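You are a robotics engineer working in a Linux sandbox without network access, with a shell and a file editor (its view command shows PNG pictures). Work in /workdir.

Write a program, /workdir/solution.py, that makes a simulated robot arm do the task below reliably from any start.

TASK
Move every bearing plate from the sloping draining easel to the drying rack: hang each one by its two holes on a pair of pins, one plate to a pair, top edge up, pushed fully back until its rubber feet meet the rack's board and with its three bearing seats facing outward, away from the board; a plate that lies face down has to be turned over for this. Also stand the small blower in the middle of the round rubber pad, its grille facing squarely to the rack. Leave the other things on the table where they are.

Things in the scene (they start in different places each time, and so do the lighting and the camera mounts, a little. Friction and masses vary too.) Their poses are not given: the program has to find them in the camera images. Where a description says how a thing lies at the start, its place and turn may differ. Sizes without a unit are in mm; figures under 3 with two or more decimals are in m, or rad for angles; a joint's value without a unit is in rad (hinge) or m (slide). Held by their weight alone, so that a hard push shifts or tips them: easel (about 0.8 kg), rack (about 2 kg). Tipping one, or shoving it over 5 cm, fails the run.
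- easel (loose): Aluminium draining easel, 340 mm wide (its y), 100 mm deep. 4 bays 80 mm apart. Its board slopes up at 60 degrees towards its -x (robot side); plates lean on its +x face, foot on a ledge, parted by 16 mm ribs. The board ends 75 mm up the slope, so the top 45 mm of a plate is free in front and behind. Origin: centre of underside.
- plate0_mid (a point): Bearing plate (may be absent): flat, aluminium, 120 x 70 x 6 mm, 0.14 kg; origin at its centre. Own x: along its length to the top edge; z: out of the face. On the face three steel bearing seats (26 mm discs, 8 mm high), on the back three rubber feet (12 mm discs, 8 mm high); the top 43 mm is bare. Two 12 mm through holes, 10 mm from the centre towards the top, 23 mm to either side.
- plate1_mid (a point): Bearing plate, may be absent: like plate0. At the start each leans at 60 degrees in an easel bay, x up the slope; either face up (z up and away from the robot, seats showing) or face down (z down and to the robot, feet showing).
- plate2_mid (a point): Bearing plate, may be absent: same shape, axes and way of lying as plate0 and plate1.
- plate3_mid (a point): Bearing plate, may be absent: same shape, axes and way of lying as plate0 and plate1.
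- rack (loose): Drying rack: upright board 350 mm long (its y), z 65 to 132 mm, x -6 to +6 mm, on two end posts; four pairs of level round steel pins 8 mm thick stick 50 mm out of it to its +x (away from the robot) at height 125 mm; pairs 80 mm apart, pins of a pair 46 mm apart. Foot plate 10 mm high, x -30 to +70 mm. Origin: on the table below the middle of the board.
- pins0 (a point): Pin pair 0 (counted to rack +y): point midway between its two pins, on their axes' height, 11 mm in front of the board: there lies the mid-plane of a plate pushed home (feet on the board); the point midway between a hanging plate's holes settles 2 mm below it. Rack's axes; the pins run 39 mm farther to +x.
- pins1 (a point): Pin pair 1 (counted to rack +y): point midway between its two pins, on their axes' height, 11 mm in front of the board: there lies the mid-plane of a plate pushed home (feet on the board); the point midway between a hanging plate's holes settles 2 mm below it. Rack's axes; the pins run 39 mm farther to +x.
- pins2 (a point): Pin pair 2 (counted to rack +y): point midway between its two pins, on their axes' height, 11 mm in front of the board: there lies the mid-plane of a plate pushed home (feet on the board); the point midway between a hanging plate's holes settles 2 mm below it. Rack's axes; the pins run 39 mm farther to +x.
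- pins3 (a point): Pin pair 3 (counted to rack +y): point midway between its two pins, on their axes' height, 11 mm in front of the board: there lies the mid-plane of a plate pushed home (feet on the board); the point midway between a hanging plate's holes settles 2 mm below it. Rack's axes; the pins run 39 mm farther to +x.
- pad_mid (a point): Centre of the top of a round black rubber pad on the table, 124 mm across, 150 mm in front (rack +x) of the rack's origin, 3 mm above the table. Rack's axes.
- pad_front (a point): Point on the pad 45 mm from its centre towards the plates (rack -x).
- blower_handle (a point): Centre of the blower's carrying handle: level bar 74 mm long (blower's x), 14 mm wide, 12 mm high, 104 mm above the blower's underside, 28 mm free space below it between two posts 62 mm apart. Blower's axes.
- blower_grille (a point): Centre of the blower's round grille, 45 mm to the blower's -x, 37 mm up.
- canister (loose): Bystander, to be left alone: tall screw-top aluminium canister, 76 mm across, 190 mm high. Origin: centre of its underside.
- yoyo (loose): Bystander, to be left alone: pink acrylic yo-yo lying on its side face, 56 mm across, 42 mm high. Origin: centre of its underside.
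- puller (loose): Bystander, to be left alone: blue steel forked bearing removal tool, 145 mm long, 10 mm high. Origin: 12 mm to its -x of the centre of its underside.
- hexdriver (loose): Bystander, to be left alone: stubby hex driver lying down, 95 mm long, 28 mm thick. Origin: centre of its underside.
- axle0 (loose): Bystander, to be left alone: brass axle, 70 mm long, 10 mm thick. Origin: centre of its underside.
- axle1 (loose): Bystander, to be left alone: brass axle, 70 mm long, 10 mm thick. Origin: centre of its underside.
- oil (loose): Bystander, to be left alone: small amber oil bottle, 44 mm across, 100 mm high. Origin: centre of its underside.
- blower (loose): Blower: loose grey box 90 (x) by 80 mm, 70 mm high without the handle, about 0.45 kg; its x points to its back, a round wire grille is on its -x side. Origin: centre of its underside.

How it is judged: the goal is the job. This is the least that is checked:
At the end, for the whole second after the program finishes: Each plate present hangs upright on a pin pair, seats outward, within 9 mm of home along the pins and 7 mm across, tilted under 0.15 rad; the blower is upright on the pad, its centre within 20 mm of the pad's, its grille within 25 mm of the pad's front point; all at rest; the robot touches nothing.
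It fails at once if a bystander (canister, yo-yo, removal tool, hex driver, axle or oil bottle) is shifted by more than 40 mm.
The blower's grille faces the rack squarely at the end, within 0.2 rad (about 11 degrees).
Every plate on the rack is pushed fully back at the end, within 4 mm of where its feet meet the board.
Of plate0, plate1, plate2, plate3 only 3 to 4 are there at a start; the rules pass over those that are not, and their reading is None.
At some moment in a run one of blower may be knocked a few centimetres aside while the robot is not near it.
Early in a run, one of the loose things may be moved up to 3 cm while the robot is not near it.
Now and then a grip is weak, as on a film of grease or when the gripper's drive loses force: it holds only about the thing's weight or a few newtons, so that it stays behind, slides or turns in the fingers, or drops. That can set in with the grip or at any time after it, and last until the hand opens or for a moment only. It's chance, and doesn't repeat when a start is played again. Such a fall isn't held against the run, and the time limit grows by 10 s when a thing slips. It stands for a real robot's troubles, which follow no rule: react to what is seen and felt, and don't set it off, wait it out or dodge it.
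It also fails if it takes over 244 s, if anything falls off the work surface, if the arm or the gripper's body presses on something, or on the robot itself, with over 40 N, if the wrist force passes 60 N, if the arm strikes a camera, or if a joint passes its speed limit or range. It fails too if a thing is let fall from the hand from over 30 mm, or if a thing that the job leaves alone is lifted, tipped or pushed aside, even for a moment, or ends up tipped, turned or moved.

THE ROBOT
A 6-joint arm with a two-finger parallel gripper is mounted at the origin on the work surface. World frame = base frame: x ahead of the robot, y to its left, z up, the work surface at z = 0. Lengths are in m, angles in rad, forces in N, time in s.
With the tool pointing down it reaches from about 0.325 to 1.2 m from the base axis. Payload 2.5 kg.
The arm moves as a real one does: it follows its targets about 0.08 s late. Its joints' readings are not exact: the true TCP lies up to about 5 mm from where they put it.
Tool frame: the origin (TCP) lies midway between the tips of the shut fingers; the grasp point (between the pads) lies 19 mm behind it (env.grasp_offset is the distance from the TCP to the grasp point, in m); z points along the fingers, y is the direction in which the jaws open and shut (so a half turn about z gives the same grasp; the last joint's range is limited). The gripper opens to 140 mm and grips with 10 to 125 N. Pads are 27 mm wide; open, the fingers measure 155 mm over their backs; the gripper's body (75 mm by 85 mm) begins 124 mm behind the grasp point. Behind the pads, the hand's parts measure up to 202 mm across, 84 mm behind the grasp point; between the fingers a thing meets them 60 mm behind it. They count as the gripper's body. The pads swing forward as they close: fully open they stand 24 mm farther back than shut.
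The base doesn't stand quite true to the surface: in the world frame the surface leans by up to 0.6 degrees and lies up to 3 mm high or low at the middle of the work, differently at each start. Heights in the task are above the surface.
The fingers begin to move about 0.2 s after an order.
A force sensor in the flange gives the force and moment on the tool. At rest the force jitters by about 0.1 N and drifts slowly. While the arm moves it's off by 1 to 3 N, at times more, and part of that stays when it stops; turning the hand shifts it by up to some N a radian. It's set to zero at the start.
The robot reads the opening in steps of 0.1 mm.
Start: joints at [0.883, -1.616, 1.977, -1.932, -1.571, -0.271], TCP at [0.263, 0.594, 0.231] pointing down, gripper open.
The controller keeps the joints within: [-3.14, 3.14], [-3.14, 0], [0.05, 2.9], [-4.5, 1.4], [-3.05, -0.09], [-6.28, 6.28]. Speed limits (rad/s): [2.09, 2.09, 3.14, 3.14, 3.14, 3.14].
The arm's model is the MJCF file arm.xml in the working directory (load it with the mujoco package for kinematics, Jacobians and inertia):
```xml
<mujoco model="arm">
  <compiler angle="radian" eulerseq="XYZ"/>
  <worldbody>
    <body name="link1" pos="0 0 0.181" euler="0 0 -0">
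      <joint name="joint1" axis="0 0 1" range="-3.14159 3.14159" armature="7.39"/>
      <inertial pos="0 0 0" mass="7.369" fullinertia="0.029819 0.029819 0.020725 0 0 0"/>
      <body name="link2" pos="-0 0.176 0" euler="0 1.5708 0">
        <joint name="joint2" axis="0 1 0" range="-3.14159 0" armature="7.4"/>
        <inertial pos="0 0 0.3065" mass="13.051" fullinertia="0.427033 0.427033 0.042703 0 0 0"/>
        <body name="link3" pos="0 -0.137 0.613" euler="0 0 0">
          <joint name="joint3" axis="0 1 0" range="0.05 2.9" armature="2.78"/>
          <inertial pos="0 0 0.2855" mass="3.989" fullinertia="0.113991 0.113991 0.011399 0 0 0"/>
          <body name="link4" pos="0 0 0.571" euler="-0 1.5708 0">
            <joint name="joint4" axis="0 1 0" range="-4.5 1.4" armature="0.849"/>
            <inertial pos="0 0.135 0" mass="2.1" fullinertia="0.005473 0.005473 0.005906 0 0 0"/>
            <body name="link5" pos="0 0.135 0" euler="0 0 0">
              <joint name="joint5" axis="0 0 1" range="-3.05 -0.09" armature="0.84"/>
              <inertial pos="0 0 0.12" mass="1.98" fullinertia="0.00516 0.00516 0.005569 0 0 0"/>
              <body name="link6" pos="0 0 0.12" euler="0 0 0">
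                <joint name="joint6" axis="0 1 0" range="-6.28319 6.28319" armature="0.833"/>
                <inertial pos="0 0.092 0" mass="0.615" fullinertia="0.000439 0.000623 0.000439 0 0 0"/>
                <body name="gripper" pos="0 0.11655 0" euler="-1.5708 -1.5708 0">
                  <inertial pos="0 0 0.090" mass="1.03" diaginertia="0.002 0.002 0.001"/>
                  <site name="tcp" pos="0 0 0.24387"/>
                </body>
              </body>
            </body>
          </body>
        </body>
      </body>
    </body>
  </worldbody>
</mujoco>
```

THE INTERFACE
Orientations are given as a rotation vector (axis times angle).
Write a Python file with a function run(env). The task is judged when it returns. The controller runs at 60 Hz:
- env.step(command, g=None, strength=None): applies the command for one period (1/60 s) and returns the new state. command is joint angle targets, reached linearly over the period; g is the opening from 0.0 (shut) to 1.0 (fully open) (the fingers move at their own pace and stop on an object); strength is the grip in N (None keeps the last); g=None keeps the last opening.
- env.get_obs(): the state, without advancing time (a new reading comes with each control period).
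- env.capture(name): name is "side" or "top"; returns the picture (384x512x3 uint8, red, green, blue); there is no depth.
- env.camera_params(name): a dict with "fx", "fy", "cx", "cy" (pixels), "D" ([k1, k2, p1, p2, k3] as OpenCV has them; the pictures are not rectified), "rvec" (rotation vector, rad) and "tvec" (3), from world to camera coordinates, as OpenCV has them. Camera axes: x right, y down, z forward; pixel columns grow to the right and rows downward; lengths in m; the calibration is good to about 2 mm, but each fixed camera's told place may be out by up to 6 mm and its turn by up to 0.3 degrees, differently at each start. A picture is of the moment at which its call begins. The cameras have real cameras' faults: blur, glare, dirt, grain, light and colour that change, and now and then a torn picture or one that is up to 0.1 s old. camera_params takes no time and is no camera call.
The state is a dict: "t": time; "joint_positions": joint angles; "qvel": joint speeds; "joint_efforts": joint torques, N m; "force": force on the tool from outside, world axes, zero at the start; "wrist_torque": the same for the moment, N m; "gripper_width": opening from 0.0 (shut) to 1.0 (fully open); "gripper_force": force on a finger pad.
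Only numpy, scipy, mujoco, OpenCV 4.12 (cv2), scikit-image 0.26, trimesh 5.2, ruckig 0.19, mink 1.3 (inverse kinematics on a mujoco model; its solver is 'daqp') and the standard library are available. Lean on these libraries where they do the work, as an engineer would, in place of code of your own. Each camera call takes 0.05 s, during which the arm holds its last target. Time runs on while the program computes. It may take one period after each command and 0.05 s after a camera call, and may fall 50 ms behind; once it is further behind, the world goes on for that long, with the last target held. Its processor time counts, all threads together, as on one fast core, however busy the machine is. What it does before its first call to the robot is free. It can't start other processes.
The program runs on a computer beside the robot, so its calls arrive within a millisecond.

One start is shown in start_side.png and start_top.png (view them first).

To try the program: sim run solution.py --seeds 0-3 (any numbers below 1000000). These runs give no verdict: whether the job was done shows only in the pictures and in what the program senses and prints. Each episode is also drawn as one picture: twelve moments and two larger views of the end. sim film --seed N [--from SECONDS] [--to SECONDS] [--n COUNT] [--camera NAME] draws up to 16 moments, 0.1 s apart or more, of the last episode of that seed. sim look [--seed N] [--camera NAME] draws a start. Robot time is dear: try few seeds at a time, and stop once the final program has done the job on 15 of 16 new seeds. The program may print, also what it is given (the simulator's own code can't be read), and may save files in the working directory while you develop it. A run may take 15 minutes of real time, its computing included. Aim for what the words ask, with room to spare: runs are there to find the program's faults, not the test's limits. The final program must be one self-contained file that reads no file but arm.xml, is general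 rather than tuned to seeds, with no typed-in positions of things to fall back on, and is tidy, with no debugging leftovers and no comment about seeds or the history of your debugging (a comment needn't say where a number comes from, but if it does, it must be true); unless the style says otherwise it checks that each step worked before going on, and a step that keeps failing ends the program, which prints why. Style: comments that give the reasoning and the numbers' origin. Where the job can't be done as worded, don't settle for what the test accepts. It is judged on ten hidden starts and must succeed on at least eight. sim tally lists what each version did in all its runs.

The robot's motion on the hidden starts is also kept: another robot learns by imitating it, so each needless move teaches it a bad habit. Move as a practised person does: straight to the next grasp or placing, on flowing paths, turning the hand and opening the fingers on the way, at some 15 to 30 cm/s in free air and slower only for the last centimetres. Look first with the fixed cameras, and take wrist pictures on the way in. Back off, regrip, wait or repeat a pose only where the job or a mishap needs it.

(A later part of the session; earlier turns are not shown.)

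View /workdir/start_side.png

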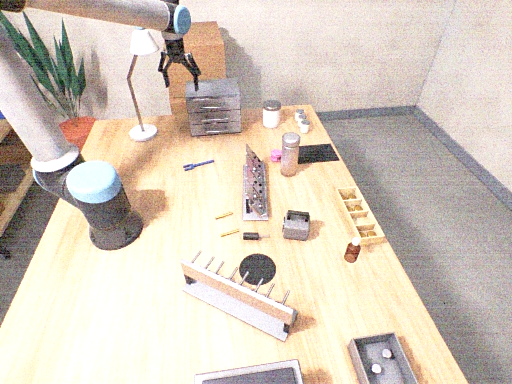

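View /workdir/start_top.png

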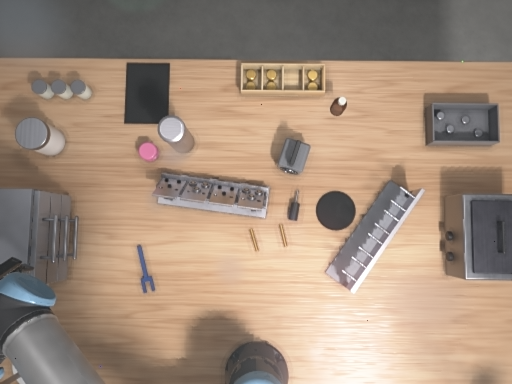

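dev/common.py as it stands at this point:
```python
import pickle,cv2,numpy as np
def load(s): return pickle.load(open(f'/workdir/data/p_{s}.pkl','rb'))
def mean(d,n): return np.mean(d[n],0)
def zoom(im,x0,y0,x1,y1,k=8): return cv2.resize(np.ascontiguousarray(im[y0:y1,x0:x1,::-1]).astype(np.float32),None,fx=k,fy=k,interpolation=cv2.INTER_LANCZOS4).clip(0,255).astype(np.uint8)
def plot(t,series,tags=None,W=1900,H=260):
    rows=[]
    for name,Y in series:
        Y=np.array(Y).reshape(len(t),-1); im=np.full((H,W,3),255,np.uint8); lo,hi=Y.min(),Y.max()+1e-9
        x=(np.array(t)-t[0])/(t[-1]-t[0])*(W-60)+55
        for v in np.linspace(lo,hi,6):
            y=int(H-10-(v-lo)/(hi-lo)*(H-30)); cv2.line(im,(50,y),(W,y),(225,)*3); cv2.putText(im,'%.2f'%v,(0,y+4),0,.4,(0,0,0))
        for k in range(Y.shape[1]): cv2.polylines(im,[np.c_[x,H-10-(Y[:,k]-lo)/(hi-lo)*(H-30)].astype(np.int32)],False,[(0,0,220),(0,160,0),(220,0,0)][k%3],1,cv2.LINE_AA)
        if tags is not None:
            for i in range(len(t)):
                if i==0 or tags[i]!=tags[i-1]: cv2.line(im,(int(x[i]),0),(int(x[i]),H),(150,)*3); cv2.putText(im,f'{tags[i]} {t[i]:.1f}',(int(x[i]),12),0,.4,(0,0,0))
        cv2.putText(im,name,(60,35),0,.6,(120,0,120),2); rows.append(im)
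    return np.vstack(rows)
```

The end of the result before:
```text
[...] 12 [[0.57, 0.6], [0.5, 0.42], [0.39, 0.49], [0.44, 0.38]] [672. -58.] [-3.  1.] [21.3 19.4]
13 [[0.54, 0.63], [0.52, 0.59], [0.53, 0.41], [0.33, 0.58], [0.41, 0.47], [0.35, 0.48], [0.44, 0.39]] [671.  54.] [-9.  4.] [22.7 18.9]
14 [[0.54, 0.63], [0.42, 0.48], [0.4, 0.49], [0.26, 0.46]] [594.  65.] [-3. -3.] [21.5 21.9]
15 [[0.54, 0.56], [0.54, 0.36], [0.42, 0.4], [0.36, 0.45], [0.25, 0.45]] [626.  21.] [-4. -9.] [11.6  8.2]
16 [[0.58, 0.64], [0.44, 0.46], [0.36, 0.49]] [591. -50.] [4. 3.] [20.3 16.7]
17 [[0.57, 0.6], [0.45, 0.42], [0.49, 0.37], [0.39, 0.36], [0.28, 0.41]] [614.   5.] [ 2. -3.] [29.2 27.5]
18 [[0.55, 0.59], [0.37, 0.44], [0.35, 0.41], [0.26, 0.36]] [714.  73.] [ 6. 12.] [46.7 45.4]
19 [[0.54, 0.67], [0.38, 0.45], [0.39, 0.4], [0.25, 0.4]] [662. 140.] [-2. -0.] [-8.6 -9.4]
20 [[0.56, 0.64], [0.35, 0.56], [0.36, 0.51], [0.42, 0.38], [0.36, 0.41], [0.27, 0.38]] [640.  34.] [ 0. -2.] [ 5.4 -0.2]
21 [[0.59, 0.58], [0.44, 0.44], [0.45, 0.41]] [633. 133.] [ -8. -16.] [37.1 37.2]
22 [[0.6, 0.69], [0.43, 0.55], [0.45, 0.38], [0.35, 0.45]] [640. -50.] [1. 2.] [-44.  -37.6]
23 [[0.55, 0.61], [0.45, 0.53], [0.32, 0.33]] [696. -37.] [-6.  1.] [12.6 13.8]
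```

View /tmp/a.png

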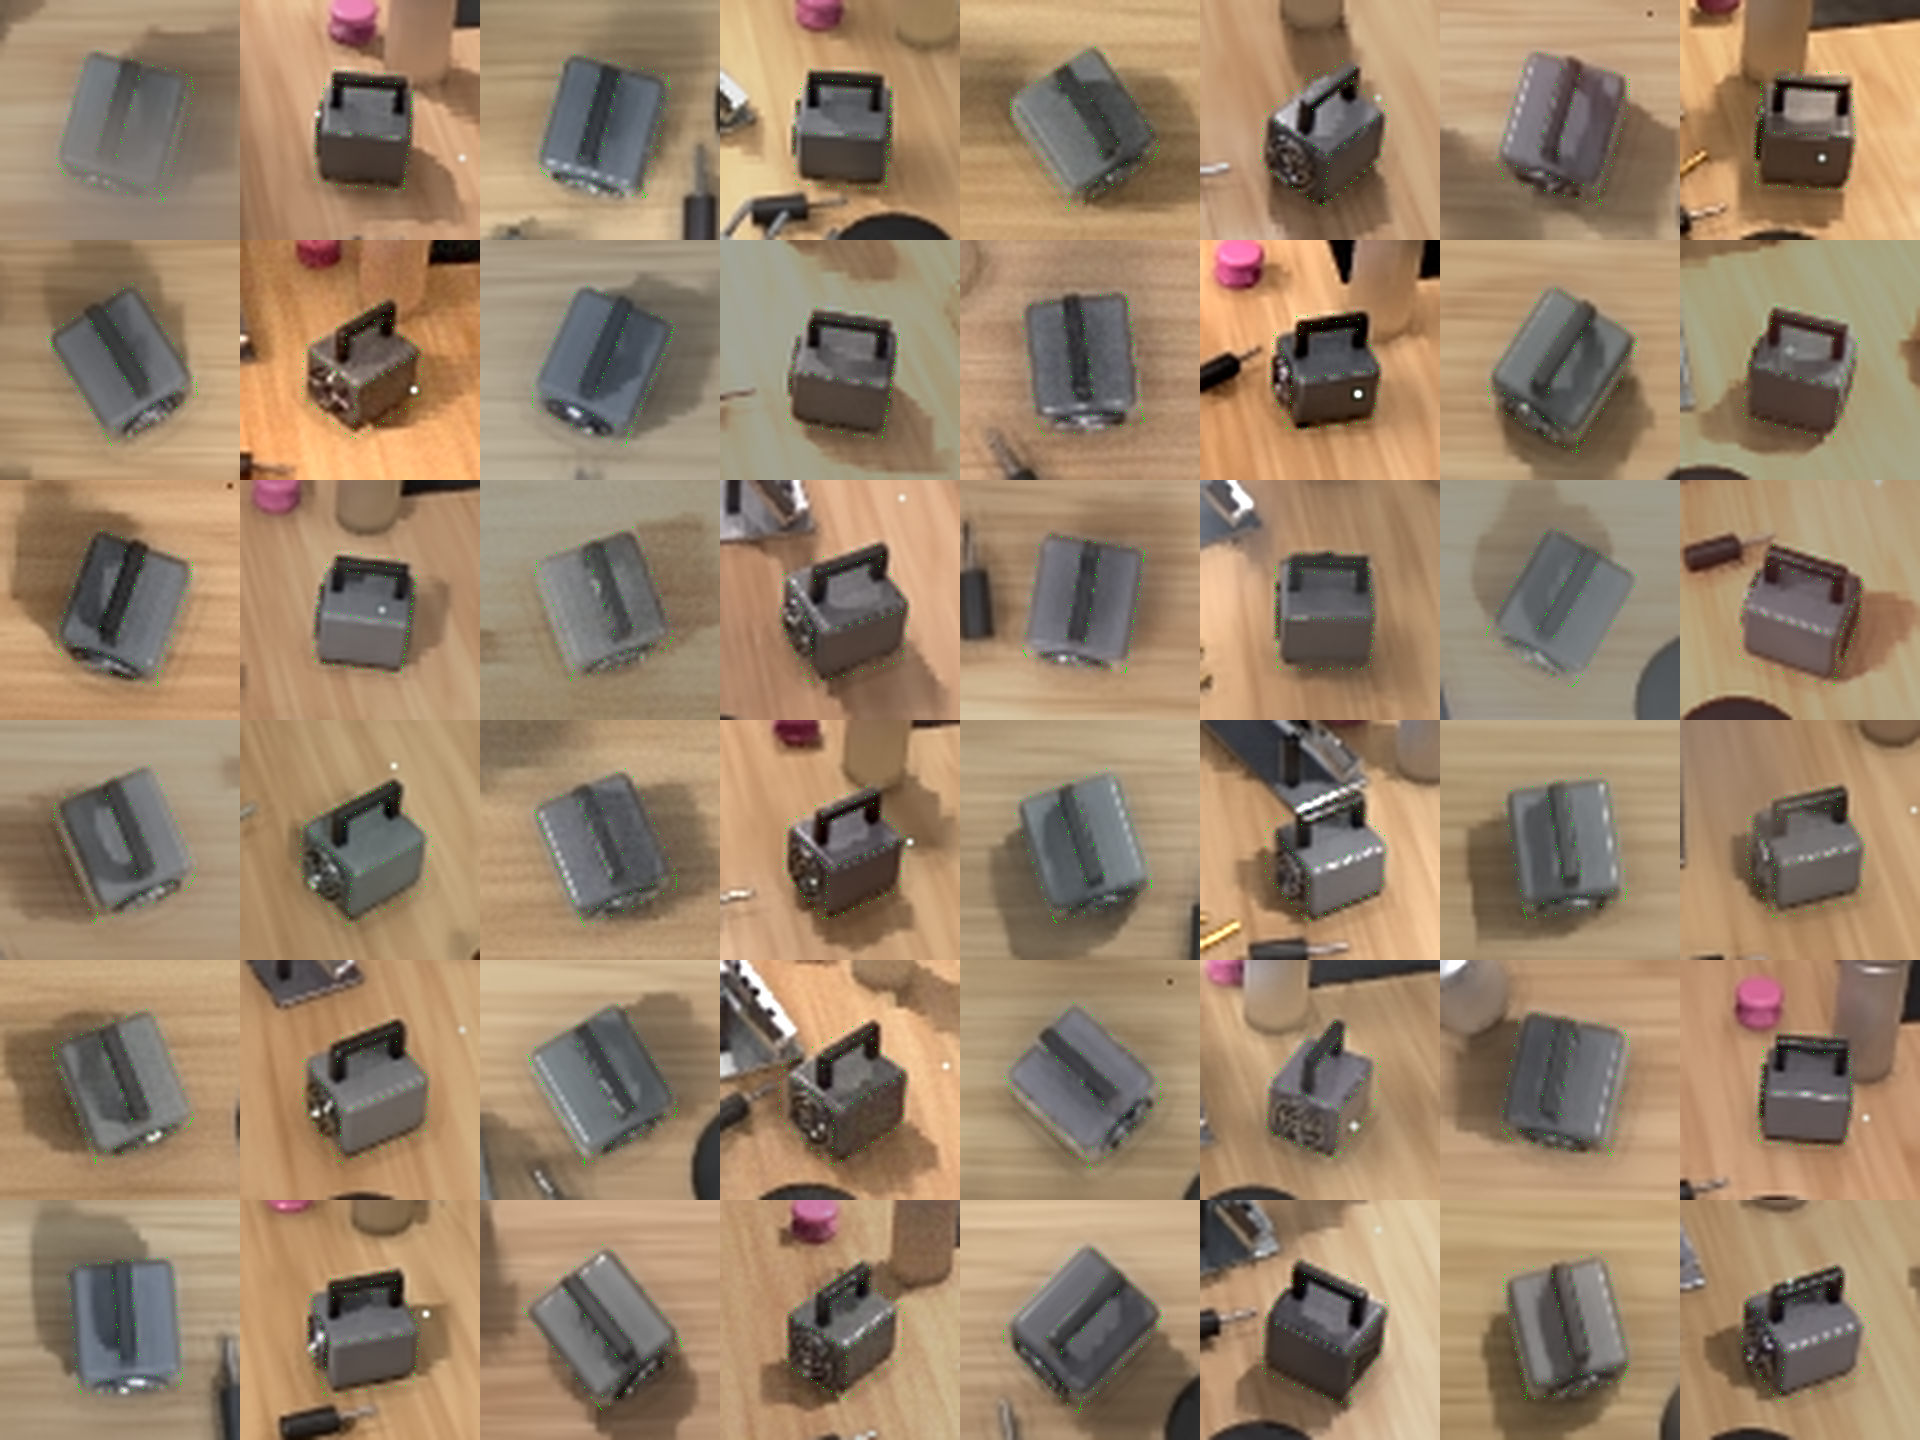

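```bash
cd /workdir; cat > solution.py <<'E'
"""Hang the bearing plates on the drying rack, then stand the blower on its pad."""
import itertools
from collections import deque

import cv2
import mink
import mujoco
import numpy as np
import ruckig
from scipy import ndimage
from scipy.optimize import least_squares

cv2.setNumThreads(1)  # Processor time counts over all threads, so more of them gain nothing.

MM = 1e-3
DT = 1 / 60
UP = np.array([0.0, 0.0, 1.0])


class Failure(Exception):
    """A step kept failing; the message says why."""


class Slip(Exception):
    """The thing in the hand is gone."""


# ---------------------------------------------------------------- poses (4 x 4 matrices, metres)

def pose(p=(0, 0, 0), rotvec=(0, 0, 0)):
    T = np.eye(4)
    T[:3, :3] = cv2.Rodrigues(np.array(rotvec, float))[0]
    T[:3, 3] = p
    return T


def flat(x, y, yaw):
    return pose((x, y, 0), (0, 0, yaw))


def frame(p_mm, x, z):
    """The pose at p_mm with the given x and z axes."""
    T = pose(np.array(p_mm) * MM)
    T[:3, :3] = np.array([x, np.cross(z, x), z]).T
    return T


def apply(T, p):
    return np.asarray(p) @ T[:3, :3].T + T[:3, 3]


def yaw_of(T):
    return np.arctan2(T[1, 0], T[0, 0])


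def turn_between(A, B):
    return cv2.Rodrigues(B[:3, :3] @ A[:3, :3].T)[0].ravel()


def distance(A, B):
    return np.linalg.norm(A[:3, 3] - B[:3, 3])


def unit(v):
    return v / np.linalg.norm(v, axis=-1, keepdims=True)


inv = np.linalg.inv
HALF_TURN = flat(0, 0, np.pi)
TURN_OVER = pose(rotvec=(np.pi, 0, 0))  # A plate, about its long axis.


# ---------------------------------------------------------------- models of the things (mm)

class Shape:
    """Edges, cut into short pieces that are matched one by one, and the boxes that hide them."""

    def __init__(self):
        self.solids, self.pieces, self.rods = [], [], []

    def line(self, a, b, T=np.eye(4)):
        n = max(1, round(np.linalg.norm(np.subtract(b, a)) / 30))
        p = apply(T, np.linspace(a, b, n + 1) * MM)
        self.pieces += zip(p[:-1], p[1:])
        return self

    def box(self, lo, hi, T=np.eye(4), axes=(0, 1, 2)):
        """A solid box; its edges along `axes` are matched if they are over 5 pixels (15 mm) long."""
        self.solids.append((inv(T), np.array(lo) * MM, np.array(hi) * MM))
        for corner, k in itertools.product(itertools.product((0, 1), repeat=3), axes):
            if not corner[k] and hi[k] - lo[k] > 15:
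                a = np.where(corner, hi, lo)
                self.line(a, np.where(np.arange(3) == k, hi, a), T)
        return self

    def ring(self, z, radius, count):
        a = np.linspace(0, 2 * np.pi, count + 1)
        radius *= 2 / (1 + np.cos(np.pi / count))  # So that the chords straddle the circle.
        p = np.c_[radius * np.cos(a), radius * np.sin(a), z + 0 * a] * MM
        self.pieces += zip(p[:-1], p[1:])
        return self

    def rod(self, a, b, radius):
        """A cylinder: its outline depends on where it is seen from."""
        self.rods.append((np.array(a) * MM, np.array(b) * MM, radius * MM))
        return self

    def seen(self, T, view):
        """Six points (own axes) on each piece that neither the thing itself nor the arm hides."""
        eye = apply(inv(T), view.cam.eye)
        pieces = list(self.pieces)
        for a, b, radius in self.rods:
            side = radius * unit(np.cross(b - a, eye - a))
            pieces += [(a + side, b + side), (a - side, b - side), (b - side, b + side)]
        ends = np.array(pieces)
        s = np.linspace(0.12, 0.88, 6)[:, None]
        points = ends[:, :1] * (1 - s) + ends[:, 1:] * s
        hidden = view.behind_arm(apply(T, points))
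        for to_box, lo, hi in self.solids:  # Ray-box test; shrunk so that a box shows its own edges.
            origin = apply(to_box, points)
            ray = apply(to_box, eye) - origin + 1e-12
            t0, t1 = (lo + 0.3 * MM - origin) / ray, (hi - 0.3 * MM - origin) / ray
            hidden |= np.minimum(t0, t1).max(-1).clip(0) < np.maximum(t0, t1).min(-1)
        return points[~hidden.any(1)]


# Sizes are the task's unless marked "measured" (from the cameras' pictures).
ROW = (120, 40, -40, -120)  # y of the easel's bays and of the rack's pin pairs.
PIN_Z = 125
HOME_X = 17  # Mid-plane of a plate whose feet meet the board.
TIP_X = 59  # Mid-plane of a plate whose back meets the pins' tips: 6 + 50 + 3.
HOLES = 10  # Plate x of the holes.
FEET = np.array([(0, 0, -7), (-40, 19, -7), (-40, -19, -7)]) * MM  # Centres; x and y measured.

RACK = Shape().box((-30, -175, 0), (70, 175, 10)).box((-6, -175, 65), (6, 175, 132))
for pair_y, half in itertools.product(ROW, (-23, 23)):
    RACK.rod((18, pair_y + half, PIN_Z), (56, pair_y + half, PIN_Z), 4)
PAD = Shape().ring(3, 62, 24)
# The blower's corners are rounded, so its upright edges are of no use.
BLOWER = Shape().box((-44, -39, 1), (44, 39, 69), axes=(0, 1)).box((-37, -7, 98), (37, 7, 110))
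BLOWER.rod((-31, 0, 72), (-31, 0, 96), 7).rod((31, 0, 72), (31, 0, 96), 7)


def leaning(bay):
    """A face-up plate in the easel's axes; its lower edge rests at x 29.5, z 25 (measured)."""
    c, s = np.cos(np.pi / 3), np.sin(np.pi / 3)
    return frame((29.5 - 60 * c, bay, 25 + 60 * s), (-c, 0, s), (s, 0, c))


def easel_shape(bays):
    shape = Shape().box((-50, -170, 0), (50, 170, 6))
    shape.box((-60, -170, -17), (15, 170, -11), leaning(0), axes=())  # Board.
    shape.box((-66, -170, -17), (-60, 170, 12), leaning(0), axes=())  # Ledge.
    for bay in ROW:
        P = leaning(bay)
        if bay in bays:  # Only a plate's upper half stands clear of the ribs.
            shape.box((-10, -35, -3), (60, 35, 3), P, axes=(1,))
            shape.line((0, 35, 3), (60, 35, 3), P).line((0, -35, 3), (60, -35, 3), P)
            del shape.pieces[-8:-4:3]
        else:
            shape.line((15, -35, -11), (15, 35, -11), P).line((15, -35, -17), (15, 35, -17), P)
    return shape
E
cat > /tmp/edit.py <<'E'
s=open('/workdir/solution.py').read()
s=s.replace('''            shape.box((-10, -35, -3), (60, 35, 3), P, axes=(1,))
''','''            shape.box((-10, -35, -3), (60, 35, 3), P, axes=())
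            shape.line((60, -35, 3), (60, 35, 3), P).line((60, -35, -3), (60, 35, -3), P)
''').replace("            del shape.pieces[-8:-4:3]\n","")
open('/workdir/solution.py','w').write(s)
E
python /tmp/edit.py
cat >> solution.py <<'E'


# ---------------------------------------------------------------- pictures

SIZE = (512, 384)


class Camera:
    """A pinhole camera; its pictures are rectified first."""

    def __init__(self, par):
        K = np.array([[par["fx"], 0, par["cx"]], [0, par["fy"], par["cy"]], [0, 0, 1.0]])
        T = pose(par["tvec"], par["rvec"])
        self.P, self.eye = K @ T[:3], inv(T)[:3, 3]
        self.maps = cv2.initUndistortRectifyMap(K, np.array(par["D"], float), None, K, SIZE, cv2.CV_32FC1)

    def project(self, p):
        h = p @ self.P[:, :3].T + self.P[:, 3]
        return h[..., :2] / h[..., 2:]


def sample(image, uv, method=cv2.INTER_LINEAR):
    grid = np.ascontiguousarray(uv, np.float32).reshape(-1, uv.shape[-2], 2)
    values = cv2.remap(image, grid, None, method, borderMode=cv2.BORDER_REPLICATE)
    return values.reshape(uv.shape[:-1] + image.shape[2:])


def blur(image, sigma):
    return cv2.GaussianBlur(image, (0, 0), sigma)


def thumbnail(image):
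    return cv2.resize(image, (64, 48), interpolation=cv2.INTER_AREA)


class View:
    """Frames of one camera merged into two channels that don't depend on the exposure.

    `lum` is brightness over that of the neighbourhood; `warm` is red minus blue over brightness,
    which tells grey metal from wood in shadow as well as in light.
    """

    def __init__(self, cam, frames, arm_balls):
        self.cam, self.arm_balls = cam, arm_balls
        frames = [f.astype(np.float32) for f in frames]
        frames = [f * (100 / max(f[::8, ::8].mean(), 1)) for f in frames]
        rgb = sum(frames)
        if len(frames) == 3:  # The median of three drops a torn frame.
            a, b, c = frames
            rgb = np.maximum(np.minimum(a, b), np.minimum(np.maximum(a, b), c))
        red, green, blue = cv2.split(cv2.remap(rgb, *cam.maps, cv2.INTER_LINEAR))
        lum = (red + green + blue) / 3
        level = cv2.resize(blur(thumbnail(lum), 3), SIZE) + 3
        self.lum = lum / level
        self.warm = blur(red - blue, 0.7) / (blur(lum, 0.7) + 0.1 * level)
        channels = (blur(self.lum, 0.6), self.warm)
        self.grad = cv2.merge([cv2.Scharr(c, -1, *d, scale=1 / 32) for d in ((1, 0), (0, 1)) for c in channels])

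    def behind_arm(self, p):
        balls, sight = self.arm_balls[:, :3] - self.cam.eye, p - self.cam.eye
        along = unit(sight) @ balls.T
        near = (balls ** 2).sum(1) - along ** 2 < self.arm_balls[:, 3] ** 2
        return (near & (along < np.linalg.norm(sight, axis=-1, keepdims=True))).any(-1)

    def greyness(self):
        """0 on the wood, which fills most of any neighbourhood, up to 1 on colourless things."""
        wood = cv2.resize(blur(ndimage.percentile_filter(thumbnail(self.warm), 65, 11), 1.5), SIZE)
        return np.clip(1 - self.warm / np.maximum(wood, 0.05), 0, 1)

    def edge_credit(self, uv, normal):
        """0..1 for the contrast across each piece, of either sign; it saturates so glints can't rule."""
        g = sample(self.grad, uv)
        g = sum(g[..., i, :] for i in range(g.shape[-2])) / g.shape[-2]
        contrast = np.hypot(g[..., 0] * normal[:, 0] + g[..., 2] * normal[:, 1],
                            g[..., 1] * normal[:, 0] + g[..., 3] * normal[:, 1])
        return contrast / (contrast + 0.06)


def normals(uv):
    d = unit(uv[:, -1] - uv[:, 0])
    return np.c_[-d[:, 1], d[:, 0]]


def grey_patches(view, size, height, count):
    """Poses of the `count` best matches for a grey rectangle within the arm's reach, yaw within 90 degrees."""
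    cell = 6 * MM
    xs, ys = np.arange(0.2, 1.0, cell), np.arange(-0.65, 0.65, cell)
    ground = np.stack(np.meshgrid(xs, ys, [height], indexing="ij"), -1)[:, :, 0]
    grey = sample(view.greyness(), view.cam.project(ground))
    r = int((np.hypot(*size) / 2 + 0.02) / cell)
    u, v = np.mgrid[-r:r + 1, -r:r + 1] * cell
    yaws = np.arange(-np.pi / 2, np.pi / 2, 0.025 / max(size))
    maps = []
    for a in yaws:  # Mean inside the rectangle less the mean in a 20 mm band round it.
        out = np.maximum(abs(u * np.cos(a) + v * np.sin(a)) - size[0] / 2,
                         abs(v * np.cos(a) - u * np.sin(a)) - size[1] / 2)
        inner, band = out < 0, (out > 0.004) & (out < 0.02)
        kernel = (inner / inner.sum() - band / band.sum()).astype(np.float32)
        maps.append(cv2.filter2D(grey, -1, kernel, borderType=cv2.BORDER_REPLICATE))
    maps = np.array(maps)
    best, found = maps.max(0), []
    for _ in range(count):
        i, j = np.unravel_index(best.argmax(), best.shape)
        found.append(flat(xs[i], ys[j], yaws[maps[:, i, j].argmax()]))
        cv2.circle(best, (int(j), int(i)), int(max(size) / 2 / cell), -1, -1)
    return found


def search(shape, placed, reach, turn):
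    """Try one shift and turn for all (view, pose) pairs, in one-pixel steps. Gives (score, poses)."""
    step = 3 * MM
    ticks = np.arange(-round(reach / step), round(reach / step) + 1) * step
    shifts = np.array([(x, y, 0) for x in ticks for y in ticks])
    points = [shape.seen(T, view)[:, 1::3] for view, T in placed]
    count = sum(map(len, points))
    best = (0.0, [T for _, T in placed])
    if not count:
        return best
    radius = max(np.abs(p[..., :2]).max() for p in points if len(p))
    for angle in np.linspace(-turn, turn, 2 * int(np.ceil(turn * radius / step)) + 1):
        poses, score = [T @ flat(0, 0, angle) for _, T in placed], 0
        for (view, _), T, p in zip(placed, poses, points):
            if len(p):
                world = apply(T, p)
                uv = view.cam.project(world)
                moves = view.cam.project(world[:, 0] + shifts[:, None]) - uv[:, 0]
                score += view.edge_credit(uv + moves[:, :, None], normals(uv)).sum(1) / count
        if score.max() > best[0]:
            best = (score.max(), [pose(shifts[score.argmax()]) @ T for T in poses])
    return best


def refine(shape, view, T, spread=(0.02, 0.02, 0, 0, 0, 0.1)):
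    """Sub-pixel fit. `spread` is how far each of x, y, z and the three turns may be expected to move."""
    points = shape.seen(T, view)
    if len(points) < 8:
        return T
    spread = np.array(spread)
    x, index, middles = np.zeros(6), np.arange(len(points)), points.mean(1)

    def at(x):
        return T @ pose(*(x * spread).reshape(2, 3))

    for reach in (2.0, 1.25):  # Pixels searched to either side of each piece.
        uv = view.cam.project(apply(at(x), points))
        normal, offsets = normals(uv), np.arange(-reach, reach + 0.01, 0.25)
        credit = view.edge_credit(uv + offsets[:, None, None, None] * normal[:, None], normal)
        peaks = (credit[1:-1] >= credit[:-2]) & (credit[1:-1] > credit[2:])
        i = (peaks * credit[1:-1] * np.exp(-0.5 * (offsets[1:-1, None] / reach) ** 2)).argmax(0) + 1
        a, b, c = (credit[i + k, index] for k in (-1, 0, 1))
        offset = offsets[i] + 0.125 * np.clip((a - c) / (a - 2 * b + c - 1e-9), -1, 1)
        weight = peaks.any(0) * b / 0.3
        start = view.cam.project(apply(at(x), middles))
        # Over a pixel or two the projection is as good as linear in the pose.
        slope = np.array([((view.cam.project(apply(at(x + d), middles)) - start) * normal).sum(1)
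                          for d in 0.01 * np.eye(6)]).T / 0.01
        J = np.vstack([weight[:, None] * slope, np.eye(6)])
        goal = np.r_[weight * offset, -x]
        x = x + least_squares(lambda d: J @ d - goal, np.zeros(6), lambda d: J.copy(), loss="soft_l1", ftol=1e-3).x
    return at(x)


def match_feet(view, P, shifts, rolls=(0.0,)):
    """Find a plate's three black feet near pose P (shifts in the plate's plane, rolls about its normal).

    Gives the pose found, the feet's pixels, and the correlation of the picture with a drawing of
    the feet, which stays high behind dirt and glare where their contrast is low.
    """
    log = np.log(view.lum + 0.1)
    dark = blur(log, 1.75) - blur(log, 1.25)  # Peaks on dark spots some 4 pixels across.
    best = (-np.inf, P)
    for roll in rolls:
        feet = apply(flat(0, 0, roll), FEET) + shifts[:, None]
        response = sample(dark, view.cam.project(apply(P, feet)))
        score = response.sum(1) + 3 * response.min(1)  # All three must show.
        if score.max() > best[0]:
            best = (score.max(), P @ flat(*shifts[score.argmax(), :2], roll))
    P = best[1]
    uv = view.cam.project(apply(P, FEET))
    window = np.mgrid[-1.25:1.26:0.0625, -1.25:1.26:0.0625].reshape(2, -1).T
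    response = sample(dark, uv[:, None] + window, cv2.INTER_LANCZOS4)
    spots = uv + window[response.argmax(1)]
    patch = view.cam.project(apply(P, plane_grid((-52, 12), (-28, 28), 2) + (0, 0, FEET[0, 2])))
    drawing = -np.exp(-((patch[:, None] - spots) ** 2).sum(2) / (2 * 1.6 ** 2)).sum(1)
    shading = np.c_[patch - patch.mean(0), np.ones(len(patch))]
    both = np.c_[drawing, sample(log, patch)]
    both -= shading @ np.linalg.lstsq(shading, both, rcond=None)[0]
    return P, spots, np.corrcoef(both.T)[0, 1]


def plane_grid(xs, ys, step):
    """Points (m) over the given x and y ranges (mm) at z = 0, y running fastest."""
    return np.array([(x, y, 0) for x in np.arange(xs[0], xs[1] + 0.1, step)
                     for y in np.arange(ys[0], ys[1] + 0.1, step)]) * MM


def read_bay(view, easel, bay):
    """(how well feet show, how much else shows) in a bay of the easel."""
    P = easel @ leaning(bay)
    feet = match_feet(view, P @ TURN_OVER, plane_grid((-4, 12), (-6, 6), 1))[2]
    # An empty bay looks the same all across; seats and holes don't.
    uv = view.cam.project(apply(P, plane_grid((-46, 14), (-20, 20), 2) + (0, 0, 5 * MM)))
    patch = sample(np.log(blur(view.lum, 0.6) + 0.1), uv).reshape(31, 21)
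    warm = sample(view.warm, uv).reshape(31, 21)
    return feet, np.diff(patch[:, ::2], 2).std(), np.diff(warm[:, ::2], 2).std()


class Thing:
    """A thing on the table, with its pose as each camera sees it.

    The cameras' calibrations disagree by up to 15 mm, so each has a pose of its own, and `T`,
    the pose that the arm goes by, is their mean.
    """

    def __init__(self, shape, views, guesses, turn):
        self.shape, self.score = shape, 0.0
        for guess in guesses:
            top_score, (top,) = search(shape, [(views["top"], guess)], 15 * MM, turn)
            side_score, (side,) = search(shape, [(views["side"], top)], 18 * MM, 0.02)
            if (top_score + side_score) / 2 > self.score:
                self.score, self.seen = (top_score + side_score) / 2, {"top": top, "side": side}
        self.seen = {n: refine(shape, views[n], T) for n, T in self.seen.items()}

    @property
    def T(self):
        a, b = self.seen.values()
        return flat(*(a + b)[:2, 3] / 2, yaw_of(a + b))

    def follow(self, views, reach=36 * MM, slack=3 * MM):
        """Take up the thing's new pose if it has moved by more than `slack`; tells whether it has."""
        placed = [(view, self.seen[n]) for n, view in views.items()]
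        stay = search(self.shape, placed, 0, 0)[0]
        score, poses = search(self.shape, placed, reach, 0)
        if score < 0.8 * self.score:
            score, poses = search(self.shape, placed, reach, 0.3)
        if score < 1.06 * stay:
            return False
        motions = {n: refine(self.shape, view, T) @ inv(self.seen[n]) for (n, view), T in zip(views.items(), poses)}
        before = self.T
        seen = {n: motions.get(n, next(iter(motions.values()))) @ T for n, T in self.seen.items()}
        corners = np.array([(0, 0.1, 0), (0, -0.1, 0)])
        if max(np.abs(apply(seen[n], corners) - apply(self.seen[n], corners)).max() for n in seen) < slack:
            return False
        self.seen = seen
        print("moved", np.round((self.T - before)[:2, 3] / MM, 1), round(yaw_of(self.T) - yaw_of(before), 3), stay, score)
        return True
E
cat > dev/t10.py <<'E'
import sys; sys.path.insert(0,'/workdir')
from solution import *
from common import *
import time
lab='DUDU UDUD UDUD DDUU UUDE UDDU UUDE DUDU UDUD UDDU UDDU DDUU DDEU UDUD DDUU DUDU UDUD UUDD UDDU DUUE UDUD UDUD UUDD DDUU'.split()
F={k:[] for k in 'DUE'}
CAN=Shape().ring(190,35,12).rod((0,0,10),(0,0,180),38)
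for s in range(24):
    d=load(s);t=time.process_time();V={n:View(Camera(d['par'][n]),d[n][:3],np.zeros((0,4))) for n in('top','side')}
    t1=time.process_time()
    c=grey_patches(V['top'],(.1,.35),.02,2)
    rs=[Thing(RACK,V,[g@h@flat(-.015,0,0)],.06) for g in c for h in(np.eye(4),HALF_TURN)]
    R=max(rs,key=lambda r:r.score)
    E=Thing(easel_shape(ROW),V,[g for g in c if distance(g,R.T)>.1],.06)
    t2=time.process_time()
    B=Thing(BLOWER,V,[g@h for g in grey_patches(V['top'],(.09,.08),.06,8) if min(distance(g,R.T),distance(g,E.T))>.14 for h in(np.eye(4),flat(0,0,np.pi/2))],.3)
    t3=time.process_time()
    m=E.follow(V);t4=time.process_time()
    C=Thing(CAN,V,[flat(x,y,0) for x in np.arange(.66,.85,.03) for y in np.arange(.16,.35,.03)],0)
    def tex(v,T,sg):
        a,b=np.mgrid[-22:23:3,-22:23:3].reshape(2,-1); p=apply(T,np.c_[0*a+sg*47,a,b+37]*MM)
        return round(float(sample(np.abs(v.lum-blur(v.lum,1.5)),v.cam.project(p)).mean()/sample(v.lum,v.cam.project(p)).mean()),2),round(sg*unit(apply(inv(T),v.cam.eye)-(sg*.045,0,.037))[0],2).item()
    print(s,np.sort([r.score for r in rs])[::-1].round(2),'E%.2f B%.2f'%(E.score,B.score),np.degrees([yaw_of(T) for T in B.seen.values()]).round(0),m,'can',(apply(inv(B.T),C.T[:3,3])[:2]*1e3).round(),round(C.score,2),np.round([t1-t,t2-t1,t3-t2,t4-t3],2),[tex(V[n],B.seen[n],-1) for n in V])
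    for b,l in zip(ROW,lab[s]): F[l].append(read_bay(V['top'],E.seen['top'],b))
np.set_printoptions(linewidth=200,suppress=True)
for k in F: print(k,np.sort(np.array(F[k]),0).T.round(3)[:,[0,1,2,3,-4,-3,-2,-1]])
E
cd dev; OMP_NUM_THREADS=1 python t10.py
```

```text
Traceback (most recent call last):
  File "/workdir/dev/t10.py", line 18, in <module>
    m=E.follow(V);t4=time.process_time()
  File "/workdir/solution.py", line 395, in follow
    score, poses = search(self.shape, placed, reach, 0)
                   ~~~~~~^^^^^^^^^^^^^^^^^^^^^^^^^^^^^^
  File "/workdir/solution.py", line 289, in search
    score += view.edge_credit(uv + moves[:, :, None], normals(uv)).sum(1) / count
             ~~~~~~~~~~~~~~~~^^^^^^^^^^^^^^^^^^^^^^^^^^^^^^^^^^^^^
  File "/workdir/solution.py", line 234, in edge_credit
    g = sample(self.grad, uv)
  File "/workdir/solution.py", line 186, in sample
    values = cv2.remap(image, grid, None, method, borderMode=cv2.BORDER_REPLICATE)
cv2.error: OpenCV(4.12.0) /io/opencv/modules/imgproc/src/imgwarp.cpp:1713: error: (-215:Assertion failed) dst.cols < SHRT_MAX && dst.rows < SHRT_MAX && src.cols < SHRT_MAX && src.rows < SHRT_MAX in function 'remap'
```

```bash
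cd /workdir; sed -i 's/\.reshape(-1, uv.shape\[-2\], 2)/.reshape(len(uv), -1, 2)/' solution.py; cd dev; OMP_NUM_THREADS=1 python t10.py
```

```text
0 [0.68 0.52 0.51 0.5 ] E0.63 B0.58 [-17. -21.] False can [ 37. 160.] 0.67 [0.06 0.37 0.16 0.02] [(0.04, 0.11), (0.36, -0.12)]
1 [0.7  0.57 0.53 0.5 ] E0.67 B0.69 [-17. -20.] False can [ 72. 217.] 0.67 [0.04 0.35 0.15 0.02] [(0.15, 0.08), (0.2, -0.14)]
2 [0.65 0.58 0.55 0.47] E0.69 B0.64 [34. 33.] False can [158. 162.] 0.67 [0.03 0.37 0.17 0.02] [(0.15, 0.11), (0.26, 0.53)]
3 [0.67 0.55 0.54 0.49] E0.70 B0.66 [-16. -12.] False can [-28. 153.] 0.71 [0.04 0.38 0.16 0.02] [(0.24, 0.17), (0.33, 0.07)]
4 [0.69 0.57 0.56 0.5 ] E0.65 B0.65 [33. 33.] False can [129.  89.] 0.71 [0.03 0.4  0.15 0.02] [(0.16, 0.15), (0.33, 0.52)]
5 [0.61 0.55 0.53 0.44] E0.66 B0.62 [-24. -27.] False can [-128.  282.] 0.64 [0.03 0.37 0.16 0.02] [(0.28, 0.18), (0.13, -0.1)]
6 [0.7  0.59 0.56 0.53] E0.66 B0.69 [8. 7.] False can [103. 110.] 0.72 [0.03 0.38 0.15 0.02] [(0.14, 0.16), (0.35, 0.28)]
7 [0.65 0.58 0.55 0.47] E0.66 B0.65 [-32. -33.] False can [-96. 276.] 0.65 [0.03 0.39 0.14 0.02] [(0.15, 0.17), (0.21, -0.19)]
8 [0.69 0.59 0.58 0.5 ] E0.65 B0.67 [-18. -18.] False can [-11. 204.] 0.75 [0.03 0.36 0.15 0.02] [(0.23, 0.16), (0.18, -0.03)]
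9 [0.64 0.51 0.51 0.47] E0.63 B0.62 [18. 17.] False can [200. 256.] 0.62 [0.03 0.38 0.16 0.03] [(0.11, 0.11), (0.24, 0.34)]
10 [0.62 0.54 0.51 0.44] E0.69 B0.64 [-8. -4.] False can [159. 258.] 0.73 [0.03 0.35 0.14 0.02] [(0.1, 0.07), (0.34, 0.04)]
11 [0.53 0.48 0.48 0.37] E0.60 B0.56 [-31. -31.] False can [-51. 379.] 0.65 [0.03 0.38 0.13 0.02] [(0.08, 0.13), (0.08, -0.22)]
12 [0.66 0.54 0.53 0.46] E0.64 B0.63 [23. 23.] False can [206. 247.] 0.69 [0.03 0.35 0.14 0.02] [(0.15, 0.12), (0.22, 0.44)]
13 [0.68 0.59 0.56 0.47] E0.70 B0.61 [24. 23.] False can [135. 125.] 0.74 [0.03 0.4  0.2  0.02] [(0.14, 0.14), (0.26, 0.44)]
14 [0.68 0.54 0.51 0.51] E0.69 B0.63 [21. 21.] False can [197. 105.] 0.71 [0.03 0.39 0.15 0.02] [(0.13, 0.1), (0.2, 0.38)]
15 [0.67 0.48 0.48 0.46] E0.60 B0.58 [11. 11.] False can [181. 180.] 0.7 [0.03 0.38 0.2  0.02] [(0.15, 0.13), (0.12, 0.28)]
16 [0.68 0.53 0.52 0.48] E0.66 B0.65 [21. 21.] False can [239. 183.] 0.7 [0.03 0.36 0.12 0.02] [(0.18, 0.08), (0.31, 0.34)]
17 [0.66 0.58 0.56 0.49] E0.72 B0.63 [31. 32.] False can [194. 145.] 0.67 [0.04 0.37 0.15 0.02] [(0.13, 0.08), (0.25, 0.5)]
18 [0.65 0.56 0.53 0.46] E0.62 B0.62 [48. 44.] False can [127. 128.] 0.65 [0.03 0.4  0.13 0.02] [(0.14, 0.16), (0.17, 0.65)]
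19 [0.7  0.54 0.54 0.47] E0.64 B0.63 [-10.  -8.] False can [66. 95.] 0.71 [0.04 0.38 0.12 0.03] [(0.19, 0.12), (0.18, 0.06)]
20 [0.7  0.52 0.52 0.48] E0.61 B0.63 [5. 3.] False can [ 90. 216.] 0.7 [0.03 0.36 0.16 0.02] [(0.18, 0.13), (0.31, 0.2)]
21 [0.67 0.52 0.5  0.44] E0.65 B0.63 [39. 38.] False can [174.  25.] 0.68 [0.02 0.34 0.14 0.02] [(0.26, 0.13), (0.22, 0.56)]
22 [0.62 0.57 0.56 0.44] E0.70 B0.67 [-45. -42.] False can [-105.  268.] 0.7 [0.03 0.39 0.17 0.02] [(0.2, 0.12), (0.2, -0.33)]
23 [0.67 0.55 0.54 0.47] E0.68 B0.62 [14. 16.] False can [108. 230.] 0.65 [0.04 0.36 0.1  0.02] [(0.17, 0.15), (0.24, 0.39)]
D [[0.893 0.921 0.921 0.927 0.96  0.963 0.963 0.966]
 [0.059 0.135 0.14  0.143 0.283 0.315 0.386 0.422]
 [0.005 0.007 0.008 0.009 0.031 0.035 0.036 0.045]]
U [[0.083 0.118 0.128 0.132 0.633 0.665 0.668 0.704]
 [0.061 0.067 0.068 0.07  0.177 0.186 0.192 0.211]
 [0.007 0.009 0.01  0.011 0.026 0.032 0.033 0.037]]
E [[0.313 0.327 0.33  0.445 0.313 0.327 0.33  0.445]
 [0.013 0.013 0.019 0.027 0.013 0.013 0.019 0.027]
 [0.001 0.002 0.002 0.005 0.001 0.002 0.002 0.005]]
```

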